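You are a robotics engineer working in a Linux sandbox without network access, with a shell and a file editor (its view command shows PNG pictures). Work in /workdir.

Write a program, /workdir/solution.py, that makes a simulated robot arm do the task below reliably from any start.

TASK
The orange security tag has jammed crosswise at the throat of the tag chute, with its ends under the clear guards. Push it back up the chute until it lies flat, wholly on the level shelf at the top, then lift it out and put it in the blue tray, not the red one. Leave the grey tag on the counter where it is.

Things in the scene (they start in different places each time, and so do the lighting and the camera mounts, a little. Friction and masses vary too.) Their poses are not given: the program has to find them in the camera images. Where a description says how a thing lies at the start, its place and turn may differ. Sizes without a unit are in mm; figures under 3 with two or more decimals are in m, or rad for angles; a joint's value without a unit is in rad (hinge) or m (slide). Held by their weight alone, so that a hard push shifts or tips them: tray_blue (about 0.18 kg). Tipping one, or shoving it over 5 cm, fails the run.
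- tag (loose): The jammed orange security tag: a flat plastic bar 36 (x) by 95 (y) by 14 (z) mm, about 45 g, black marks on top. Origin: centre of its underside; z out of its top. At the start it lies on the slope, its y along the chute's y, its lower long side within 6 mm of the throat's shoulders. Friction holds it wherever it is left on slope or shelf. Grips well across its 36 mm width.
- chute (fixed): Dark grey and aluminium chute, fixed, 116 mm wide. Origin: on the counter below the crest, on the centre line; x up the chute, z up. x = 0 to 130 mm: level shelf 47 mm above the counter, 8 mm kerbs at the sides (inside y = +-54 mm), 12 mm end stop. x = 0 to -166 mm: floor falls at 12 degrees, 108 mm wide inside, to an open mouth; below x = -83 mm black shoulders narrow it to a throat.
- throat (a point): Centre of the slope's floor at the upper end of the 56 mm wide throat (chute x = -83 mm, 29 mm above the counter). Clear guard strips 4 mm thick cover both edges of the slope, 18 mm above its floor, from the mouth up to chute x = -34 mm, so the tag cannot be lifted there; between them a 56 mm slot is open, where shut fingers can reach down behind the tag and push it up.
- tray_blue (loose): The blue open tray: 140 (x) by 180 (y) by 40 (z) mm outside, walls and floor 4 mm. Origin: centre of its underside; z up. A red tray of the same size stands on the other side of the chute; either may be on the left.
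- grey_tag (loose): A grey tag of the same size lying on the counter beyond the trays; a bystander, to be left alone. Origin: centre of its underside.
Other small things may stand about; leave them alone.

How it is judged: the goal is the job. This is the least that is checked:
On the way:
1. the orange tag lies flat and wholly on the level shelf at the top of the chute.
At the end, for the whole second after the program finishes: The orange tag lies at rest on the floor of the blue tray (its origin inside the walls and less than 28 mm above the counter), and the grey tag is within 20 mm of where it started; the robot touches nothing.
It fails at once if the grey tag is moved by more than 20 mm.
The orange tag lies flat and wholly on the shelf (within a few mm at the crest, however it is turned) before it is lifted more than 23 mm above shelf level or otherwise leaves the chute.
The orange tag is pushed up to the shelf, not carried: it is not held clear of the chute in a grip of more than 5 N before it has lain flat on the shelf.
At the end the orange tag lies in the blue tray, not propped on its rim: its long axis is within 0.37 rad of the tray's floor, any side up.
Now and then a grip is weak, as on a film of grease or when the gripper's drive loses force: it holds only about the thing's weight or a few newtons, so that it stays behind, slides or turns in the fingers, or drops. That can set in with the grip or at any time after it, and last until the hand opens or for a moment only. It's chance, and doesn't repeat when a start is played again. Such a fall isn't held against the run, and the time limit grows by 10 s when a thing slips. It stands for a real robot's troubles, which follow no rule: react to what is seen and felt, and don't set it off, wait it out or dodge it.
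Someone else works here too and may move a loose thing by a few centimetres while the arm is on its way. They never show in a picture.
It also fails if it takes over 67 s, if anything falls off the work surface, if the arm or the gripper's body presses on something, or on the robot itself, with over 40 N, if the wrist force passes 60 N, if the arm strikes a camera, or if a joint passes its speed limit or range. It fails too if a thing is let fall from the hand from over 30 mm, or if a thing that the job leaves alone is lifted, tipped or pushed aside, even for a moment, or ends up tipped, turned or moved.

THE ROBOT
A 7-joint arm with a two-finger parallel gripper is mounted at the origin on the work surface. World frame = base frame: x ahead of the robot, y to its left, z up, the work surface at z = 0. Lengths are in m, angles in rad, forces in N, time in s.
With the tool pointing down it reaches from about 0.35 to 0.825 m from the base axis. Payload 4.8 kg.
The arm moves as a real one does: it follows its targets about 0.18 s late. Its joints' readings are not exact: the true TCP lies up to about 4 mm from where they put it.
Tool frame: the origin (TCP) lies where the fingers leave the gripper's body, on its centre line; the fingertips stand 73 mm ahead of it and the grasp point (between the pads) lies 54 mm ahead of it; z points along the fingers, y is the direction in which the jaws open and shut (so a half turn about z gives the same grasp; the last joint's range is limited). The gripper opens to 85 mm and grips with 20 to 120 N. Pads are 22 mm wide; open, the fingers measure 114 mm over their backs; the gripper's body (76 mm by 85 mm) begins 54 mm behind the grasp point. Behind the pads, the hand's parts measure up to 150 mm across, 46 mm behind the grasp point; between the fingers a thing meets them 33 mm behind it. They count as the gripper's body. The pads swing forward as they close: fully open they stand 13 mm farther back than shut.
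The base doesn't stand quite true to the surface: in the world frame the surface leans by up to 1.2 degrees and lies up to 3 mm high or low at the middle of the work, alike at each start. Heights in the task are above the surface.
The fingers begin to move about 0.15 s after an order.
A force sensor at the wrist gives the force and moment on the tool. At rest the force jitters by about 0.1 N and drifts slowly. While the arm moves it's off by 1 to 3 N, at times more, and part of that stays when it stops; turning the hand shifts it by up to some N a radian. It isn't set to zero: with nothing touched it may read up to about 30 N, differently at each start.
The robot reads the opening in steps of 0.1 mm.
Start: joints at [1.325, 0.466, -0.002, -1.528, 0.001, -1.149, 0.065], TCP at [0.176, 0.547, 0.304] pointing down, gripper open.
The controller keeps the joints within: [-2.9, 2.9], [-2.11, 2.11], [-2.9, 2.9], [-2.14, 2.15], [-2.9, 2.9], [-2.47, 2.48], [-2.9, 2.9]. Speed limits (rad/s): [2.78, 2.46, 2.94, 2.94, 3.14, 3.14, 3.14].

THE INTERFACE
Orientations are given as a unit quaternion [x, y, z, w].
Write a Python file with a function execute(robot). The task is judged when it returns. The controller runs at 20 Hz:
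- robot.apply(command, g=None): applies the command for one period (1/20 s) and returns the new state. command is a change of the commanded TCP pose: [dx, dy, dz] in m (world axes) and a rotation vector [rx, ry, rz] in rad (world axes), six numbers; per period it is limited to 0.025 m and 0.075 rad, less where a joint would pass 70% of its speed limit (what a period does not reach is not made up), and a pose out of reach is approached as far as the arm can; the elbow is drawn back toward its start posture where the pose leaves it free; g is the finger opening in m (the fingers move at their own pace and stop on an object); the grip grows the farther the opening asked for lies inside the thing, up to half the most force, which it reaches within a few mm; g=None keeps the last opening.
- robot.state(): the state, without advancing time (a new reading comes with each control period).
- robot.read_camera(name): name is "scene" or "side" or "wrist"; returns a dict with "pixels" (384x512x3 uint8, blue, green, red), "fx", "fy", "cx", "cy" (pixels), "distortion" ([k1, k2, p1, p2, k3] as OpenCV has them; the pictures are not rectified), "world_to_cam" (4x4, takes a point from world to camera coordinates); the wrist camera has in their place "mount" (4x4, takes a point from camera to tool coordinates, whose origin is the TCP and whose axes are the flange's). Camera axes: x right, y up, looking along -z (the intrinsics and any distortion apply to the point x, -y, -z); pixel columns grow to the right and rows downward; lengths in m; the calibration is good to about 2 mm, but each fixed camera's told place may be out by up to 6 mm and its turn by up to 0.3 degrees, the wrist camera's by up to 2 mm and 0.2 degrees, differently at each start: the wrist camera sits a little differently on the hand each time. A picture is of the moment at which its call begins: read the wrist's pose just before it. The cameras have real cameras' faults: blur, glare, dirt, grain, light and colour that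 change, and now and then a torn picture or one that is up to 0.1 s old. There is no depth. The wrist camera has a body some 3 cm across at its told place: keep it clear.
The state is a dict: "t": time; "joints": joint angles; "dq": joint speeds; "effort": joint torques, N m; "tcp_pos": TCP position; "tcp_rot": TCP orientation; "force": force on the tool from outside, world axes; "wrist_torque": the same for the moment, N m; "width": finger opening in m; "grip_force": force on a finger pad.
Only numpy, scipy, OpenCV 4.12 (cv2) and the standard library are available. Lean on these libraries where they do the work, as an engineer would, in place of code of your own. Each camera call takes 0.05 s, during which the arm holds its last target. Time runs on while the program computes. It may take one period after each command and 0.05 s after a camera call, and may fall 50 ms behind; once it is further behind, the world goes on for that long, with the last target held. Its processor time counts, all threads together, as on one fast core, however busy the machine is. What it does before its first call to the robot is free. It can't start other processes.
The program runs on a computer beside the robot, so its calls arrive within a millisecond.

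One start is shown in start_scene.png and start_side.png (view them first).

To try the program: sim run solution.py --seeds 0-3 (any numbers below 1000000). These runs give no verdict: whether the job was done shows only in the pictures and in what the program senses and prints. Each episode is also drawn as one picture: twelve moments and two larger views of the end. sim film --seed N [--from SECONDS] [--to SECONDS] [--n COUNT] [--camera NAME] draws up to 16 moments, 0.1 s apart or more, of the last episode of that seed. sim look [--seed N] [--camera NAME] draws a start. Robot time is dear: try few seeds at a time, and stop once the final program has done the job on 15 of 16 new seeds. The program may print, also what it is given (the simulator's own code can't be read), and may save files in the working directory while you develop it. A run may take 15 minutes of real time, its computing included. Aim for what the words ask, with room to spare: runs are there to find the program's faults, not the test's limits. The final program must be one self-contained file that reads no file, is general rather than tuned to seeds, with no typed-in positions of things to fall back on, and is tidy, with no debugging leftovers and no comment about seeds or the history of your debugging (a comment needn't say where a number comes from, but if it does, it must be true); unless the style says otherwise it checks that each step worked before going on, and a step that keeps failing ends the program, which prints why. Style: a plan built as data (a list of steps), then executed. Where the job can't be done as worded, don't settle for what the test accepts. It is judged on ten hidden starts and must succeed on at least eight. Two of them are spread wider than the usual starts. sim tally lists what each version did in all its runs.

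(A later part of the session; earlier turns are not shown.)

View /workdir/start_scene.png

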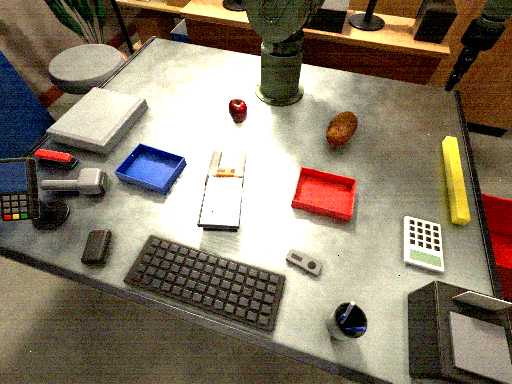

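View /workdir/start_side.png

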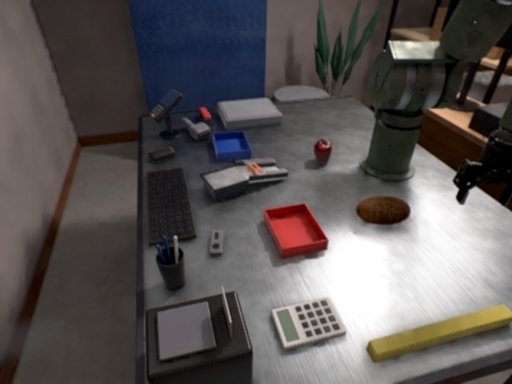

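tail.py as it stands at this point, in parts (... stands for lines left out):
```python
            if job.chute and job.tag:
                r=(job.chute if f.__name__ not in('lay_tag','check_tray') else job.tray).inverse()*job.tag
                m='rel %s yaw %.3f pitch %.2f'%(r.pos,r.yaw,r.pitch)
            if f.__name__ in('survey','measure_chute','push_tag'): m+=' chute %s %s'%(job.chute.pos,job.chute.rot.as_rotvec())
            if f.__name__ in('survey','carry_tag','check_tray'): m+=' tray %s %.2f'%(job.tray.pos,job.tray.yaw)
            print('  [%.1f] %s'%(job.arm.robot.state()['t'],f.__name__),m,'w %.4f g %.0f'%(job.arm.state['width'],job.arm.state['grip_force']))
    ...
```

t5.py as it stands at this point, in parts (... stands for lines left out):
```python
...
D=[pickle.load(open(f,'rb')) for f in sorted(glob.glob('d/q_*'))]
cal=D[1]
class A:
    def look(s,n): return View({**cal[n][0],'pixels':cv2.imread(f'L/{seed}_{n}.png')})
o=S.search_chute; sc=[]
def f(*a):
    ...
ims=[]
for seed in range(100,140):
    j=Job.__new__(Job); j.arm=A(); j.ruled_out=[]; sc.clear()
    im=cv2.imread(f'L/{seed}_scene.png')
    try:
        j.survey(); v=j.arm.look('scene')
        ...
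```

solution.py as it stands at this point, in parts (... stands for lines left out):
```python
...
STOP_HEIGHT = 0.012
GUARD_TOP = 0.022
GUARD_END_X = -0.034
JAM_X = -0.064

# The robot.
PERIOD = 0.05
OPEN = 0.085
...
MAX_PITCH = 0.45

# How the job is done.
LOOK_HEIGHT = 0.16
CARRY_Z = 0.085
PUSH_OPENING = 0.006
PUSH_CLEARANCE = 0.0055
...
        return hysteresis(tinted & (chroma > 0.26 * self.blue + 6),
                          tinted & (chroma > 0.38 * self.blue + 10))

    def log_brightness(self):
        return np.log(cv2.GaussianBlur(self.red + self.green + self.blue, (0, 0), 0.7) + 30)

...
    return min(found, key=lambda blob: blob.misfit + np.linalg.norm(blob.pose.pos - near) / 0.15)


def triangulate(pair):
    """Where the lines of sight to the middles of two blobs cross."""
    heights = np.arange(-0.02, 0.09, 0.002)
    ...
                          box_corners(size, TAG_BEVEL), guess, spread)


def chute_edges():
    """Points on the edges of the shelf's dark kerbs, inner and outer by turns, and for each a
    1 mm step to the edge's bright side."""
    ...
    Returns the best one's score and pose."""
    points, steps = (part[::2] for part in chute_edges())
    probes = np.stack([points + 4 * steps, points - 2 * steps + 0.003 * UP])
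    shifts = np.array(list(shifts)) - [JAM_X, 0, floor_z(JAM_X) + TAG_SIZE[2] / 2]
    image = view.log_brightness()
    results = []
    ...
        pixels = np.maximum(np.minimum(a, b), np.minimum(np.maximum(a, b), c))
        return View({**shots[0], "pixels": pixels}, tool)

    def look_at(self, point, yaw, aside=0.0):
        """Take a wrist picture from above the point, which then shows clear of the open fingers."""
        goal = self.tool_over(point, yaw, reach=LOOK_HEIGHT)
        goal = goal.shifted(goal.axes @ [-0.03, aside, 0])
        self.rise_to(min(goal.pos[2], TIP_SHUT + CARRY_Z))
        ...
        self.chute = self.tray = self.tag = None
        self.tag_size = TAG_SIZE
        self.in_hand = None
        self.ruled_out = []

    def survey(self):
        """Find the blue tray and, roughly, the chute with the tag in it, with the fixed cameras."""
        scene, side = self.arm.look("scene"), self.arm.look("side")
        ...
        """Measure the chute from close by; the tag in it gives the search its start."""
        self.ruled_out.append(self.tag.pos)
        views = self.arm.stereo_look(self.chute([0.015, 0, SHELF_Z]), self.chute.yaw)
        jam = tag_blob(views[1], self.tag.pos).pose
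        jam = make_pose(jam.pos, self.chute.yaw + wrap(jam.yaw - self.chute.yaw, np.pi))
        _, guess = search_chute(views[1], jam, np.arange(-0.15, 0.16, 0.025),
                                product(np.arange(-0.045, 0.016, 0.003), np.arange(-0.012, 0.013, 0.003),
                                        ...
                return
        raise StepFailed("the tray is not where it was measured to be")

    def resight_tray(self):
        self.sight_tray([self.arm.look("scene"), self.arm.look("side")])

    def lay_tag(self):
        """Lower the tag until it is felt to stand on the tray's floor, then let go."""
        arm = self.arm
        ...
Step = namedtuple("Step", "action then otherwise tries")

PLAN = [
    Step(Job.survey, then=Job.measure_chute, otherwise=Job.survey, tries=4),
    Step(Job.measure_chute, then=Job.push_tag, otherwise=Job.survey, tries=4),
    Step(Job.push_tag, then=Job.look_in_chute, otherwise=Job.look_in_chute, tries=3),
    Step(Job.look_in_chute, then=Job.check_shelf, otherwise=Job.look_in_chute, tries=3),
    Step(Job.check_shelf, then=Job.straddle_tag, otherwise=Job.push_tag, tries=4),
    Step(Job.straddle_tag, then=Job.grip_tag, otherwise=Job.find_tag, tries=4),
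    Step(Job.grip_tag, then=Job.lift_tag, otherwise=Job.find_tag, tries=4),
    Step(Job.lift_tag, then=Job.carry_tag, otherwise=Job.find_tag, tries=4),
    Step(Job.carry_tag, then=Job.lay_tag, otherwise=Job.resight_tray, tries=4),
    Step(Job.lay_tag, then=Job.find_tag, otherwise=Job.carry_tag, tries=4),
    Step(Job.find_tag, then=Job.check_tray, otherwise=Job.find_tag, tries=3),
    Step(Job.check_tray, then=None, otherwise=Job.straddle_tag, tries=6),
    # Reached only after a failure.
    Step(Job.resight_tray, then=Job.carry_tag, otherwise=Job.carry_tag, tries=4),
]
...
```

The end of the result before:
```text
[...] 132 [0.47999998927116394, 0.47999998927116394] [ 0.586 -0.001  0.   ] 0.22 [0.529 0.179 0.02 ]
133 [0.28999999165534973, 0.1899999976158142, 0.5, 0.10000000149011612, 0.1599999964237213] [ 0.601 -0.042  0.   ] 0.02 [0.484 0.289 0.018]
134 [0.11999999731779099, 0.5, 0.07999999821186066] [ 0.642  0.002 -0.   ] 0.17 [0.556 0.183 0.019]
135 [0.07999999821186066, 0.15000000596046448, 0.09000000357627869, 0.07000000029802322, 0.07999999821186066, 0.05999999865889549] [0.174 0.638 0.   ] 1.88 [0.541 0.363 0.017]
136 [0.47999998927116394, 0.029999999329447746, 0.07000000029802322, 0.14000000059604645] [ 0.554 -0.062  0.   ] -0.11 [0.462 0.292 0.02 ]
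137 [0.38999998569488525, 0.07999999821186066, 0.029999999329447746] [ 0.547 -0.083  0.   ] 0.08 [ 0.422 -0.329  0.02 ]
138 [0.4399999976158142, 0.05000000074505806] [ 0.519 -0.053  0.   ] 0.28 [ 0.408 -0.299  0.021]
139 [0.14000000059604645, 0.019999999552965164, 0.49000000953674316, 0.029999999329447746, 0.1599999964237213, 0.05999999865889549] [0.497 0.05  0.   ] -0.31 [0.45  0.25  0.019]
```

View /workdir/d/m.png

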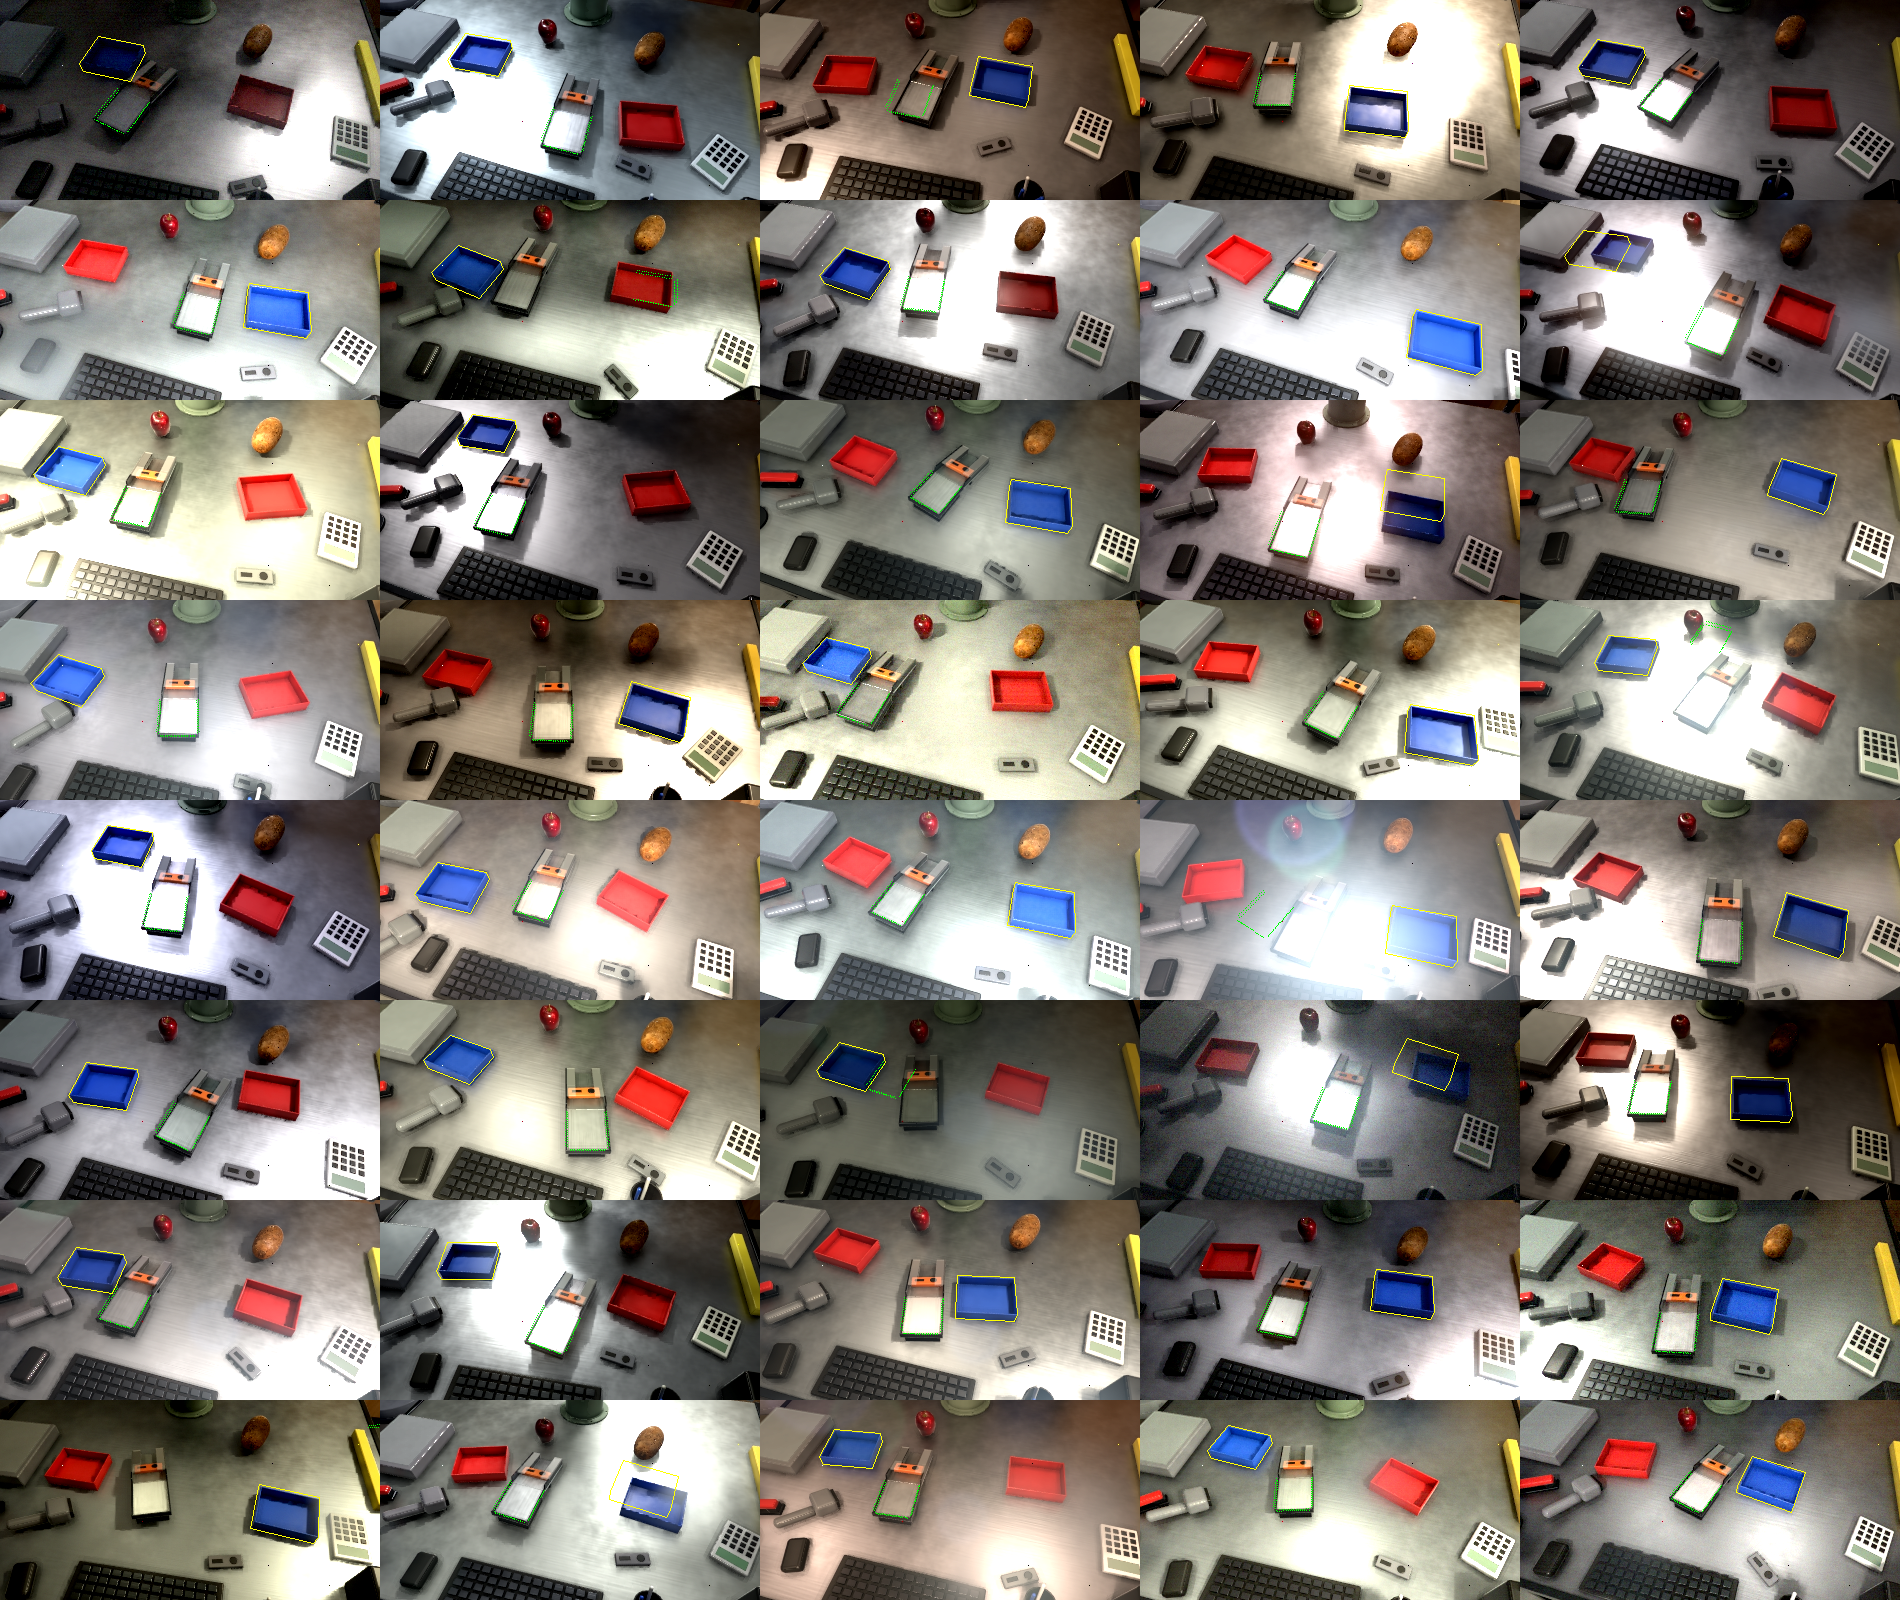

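```bash
cd /workdir; python3 - <<'E'
s=open('solution.py').read()
def rep(a,b):
    global s
    assert s.count(a)==1,a
    s=s.replace(a,b)
def block(a,b,new):
    global s
    i=s.index(a); j=s.index(b,i); s=s[:i]+new+s[j:]
rep("LOOK_HEIGHT = 0.16\n","SEARCH_HEIGHT = 0.25\nLOOK_HEIGHT = 0.16\n")
rep("JAM_X = -0.064\n","JAM_X = -0.064\nJAM_Z = SHELF_Z + JAM_X * np.tan(SLOPE) + TAG_SIZE[2] / 2\n")
rep("- [JAM_X, 0, floor_z(JAM_X) + TAG_SIZE[2] / 2]","- [JAM_X, 0, JAM_Z]")
rep("    def log_brightness",'''    def red_mask(self):
        chroma = self.red - self.green
        tinted = np.abs(self.green - self.blue) < 0.3 * chroma
        return hysteresis(tinted & (chroma > 0.22 * self.red + 6),
                          tinted & (chroma > 0.3 * self.red + 10))

    def log_brightness''')
rep('''def triangulate(''','''def sight_tray(views, mask_of):
    """The pose of the tray whose colour mask_of(view) picks out, from the view that shows it
    best; None if none does."""
    best_rating, best = 0.25, None
    for view in views:
        for blob in blobs(view, mask_of(view), TRAY_SIZE, TRAY_SIZE[2] / 2)[:2]:
            with suppress(StepFailed):
                fit = fit_silhouette([(view, blob.outline)], box_corners(TRAY_SIZE), blob.pose,
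                                     [0.03, 0.03, 0.003, 0.003, 0.003, 0.3])
                rating = fit.agreement - 0.3 * blob.misfit
                if rating > best_rating:
                    best_rating, best = rating, fit.pose
    return best


def triangulate(''')
i=s.index("def sight_tray(views"); j=s.index("def triangulate(")
f=s[i:j]; s=s[:i]+s[j:]
rep("def chute_edges(",f+"def chute_edges(")
rep("def look_at(self, point, yaw, aside=0.0):","def look_at(self, point, yaw, aside=0.0, height=LOOK_HEIGHT):")
rep("reach=LOOK_HEIGHT)","reach=height)")
rep("        self.ruled_out = []\n","        self.places = []\n")
block("    def survey","        jam = tag_blob(views[1]",'''    def find_tray(self):
        """Find the blue tray with the fixed cameras; return their views."""
        views = [self.arm.look("scene"), self.arm.look("side")]
        tray = sight_tray(views, View.blue_mask)
        if tray is None:
            raise StepFailed("the fixed cameras show no blue tray")
        self.tray = tray
        return views

    def survey(self):
        """List the places where the tag may be, likeliest first: the orange patches, and, as the
        chute stands between the trays, the point midway between them."""
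        views = self.find_tray()
        doubts = [(blob.misfit, blob.pose.pos) for view in views
                  for blob in blobs(view, view.orange_mask(), TAG_SIZE, JAM_Z)]
        red_tray = sight_tray(views, View.red_mask)
        if red_tray:
            middle = self.tray.shifted((red_tray.pos - self.tray.pos) / 2).at_height(JAM_Z).pos
            doubts = [(doubt + np.linalg.norm(place - middle) / 0.1, place)
                      for doubt, place in doubts + [(2.5, middle)]]
        self.places = []
        for _, place in sorted(doubts, key=lambda pair: pair[0]):
            if all(np.linalg.norm(place - listed) > 0.04 for listed in self.places):
                self.places.append(place)
        if not self.places:
            raise StepFailed("the fixed cameras show no orange tag")

    def spot_chute(self):
        """Look down on the next listed place for an orange patch with the shelf beside it."""
        place = self.places.pop(0)
        self.places.append(place)
        view = self.arm.look_at(place, np.arctan2(place[1], place[0]), height=SEARCH_HEIGHT)
        turns = np.add.outer((0, np.pi), np.arange(-0.21, 0.22, 0.03)).ravel()
        shifts = list(product(np.arange(-0.016, 0.017, 0.004), np.arange(-0.015, 0.016, 0.003), [-0.004]))
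        found = [search_chute(view, blob.pose, turns, shifts)
                 for blob in blobs(view, view.orange_mask(), TAG_SIZE, JAM_Z)[:3]]
        score, chute = max(found, key=lambda result: result[0], default=(0, None))
        if score < 0.15:
            raise StepFailed("no chute with an orange tag shows here")
        self.chute = chute
        self.tag = make_pose(chute([JAM_X, 0, JAM_Z]), chute.yaw)

    def measure_chute(self):
        """Measure the chute from close by; the tag in it gives the search its start."""
        views = self.arm.stereo_look(self.chute([0.015, 0, SHELF_Z]), self.chute.yaw)
''')
rep("jam = make_pose(jam.pos, self.chute.yaw + wrap(jam.yaw - self.chute.yaw, np.pi))","jam = make_pose(jam.pos, self.chute.yaw)")
block("    def resight_tray","    def lay_tag","")
s=s.replace("Job.resight_tray","Job.find_tray")
rep('''    Step(Job.survey, then=Job.measure_chute, otherwise=Job.survey, tries=4),
    Step(Job.measure_chute, then=Job.push_tag, otherwise=Job.survey, tries=4),
''','''    Step(Job.survey, then=Job.spot_chute, otherwise=Job.survey, tries=4),
    Step(Job.spot_chute, then=Job.measure_chute, otherwise=Job.spot_chute, tries=6),
    Step(Job.measure_chute, then=Job.push_tag, otherwise=Job.spot_chute, tries=4),
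''')
open('solution.py','w').write(s)
t=open('tail.py').read()
t=t.replace("in('survey','measure_chute','push_tag')","in('spot_chute','measure_chute','push_tag')")
t=t.replace("_cur=['']","""_sc=search_chute
def search_chute(*a):
    r=_sc(*a); print('     search %.2f'%r[0],r[1].pos,'%.2f'%r[1].yaw); return r
_cur=['']""")
open('tail.py','w').write(t)
E
cat > t5.py <<'E'
from solution import *
import pickle,glob
np.set_printoptions(precision=3,suppress=True,linewidth=200)
D=[pickle.load(open(f,'rb')) for f in sorted(glob.glob('d/q_*'))]
cal=D[1]
class A:
    def look(s,n): return View({**cal[n][0],'pixels':cv2.imread(f'L/{seed}_{n}.png')})
ims=[]
for seed in range(100,140):
    j=Job.__new__(Job); j.arm=A()
    im=cv2.imread(f'L/{seed}_scene.png')
    try:
        j.survey(); v=j.arm.look('scene')
        for k,p in enumerate(v.project(np.array(j.places))): cv2.putText(im,str(k),tuple((p+[-5,5]).astype(int)),0,.6,(0,200,0),2)
    except StepFailed as e: print(seed,e)
    ims.append(im[90:290,70:450])
cv2.imwrite('d/m.png',np.vstack([np.hstack(ims[i:i+5]) for i in range(0,40,5)]))
ims=[cv2.resize(cv2.imread(f'L/{s}_wrist.png'),None,fx=.5,fy=.5,interpolation=cv2.INTER_AREA) for s in range(100,140)]
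cv2.imwrite('d/m2.png',np.vstack([np.hstack(ims[i:i+8]) for i in range(0,40,8)]))
E
for s in $(seq 100 139); do f=$(sim look --seed $s --camera wrist | awk '{print $2}'); mv $f L/${s}_wrist.png; done; python3 t5.py
```

View /workdir/d/m.png

View /workdir/d/m2.png

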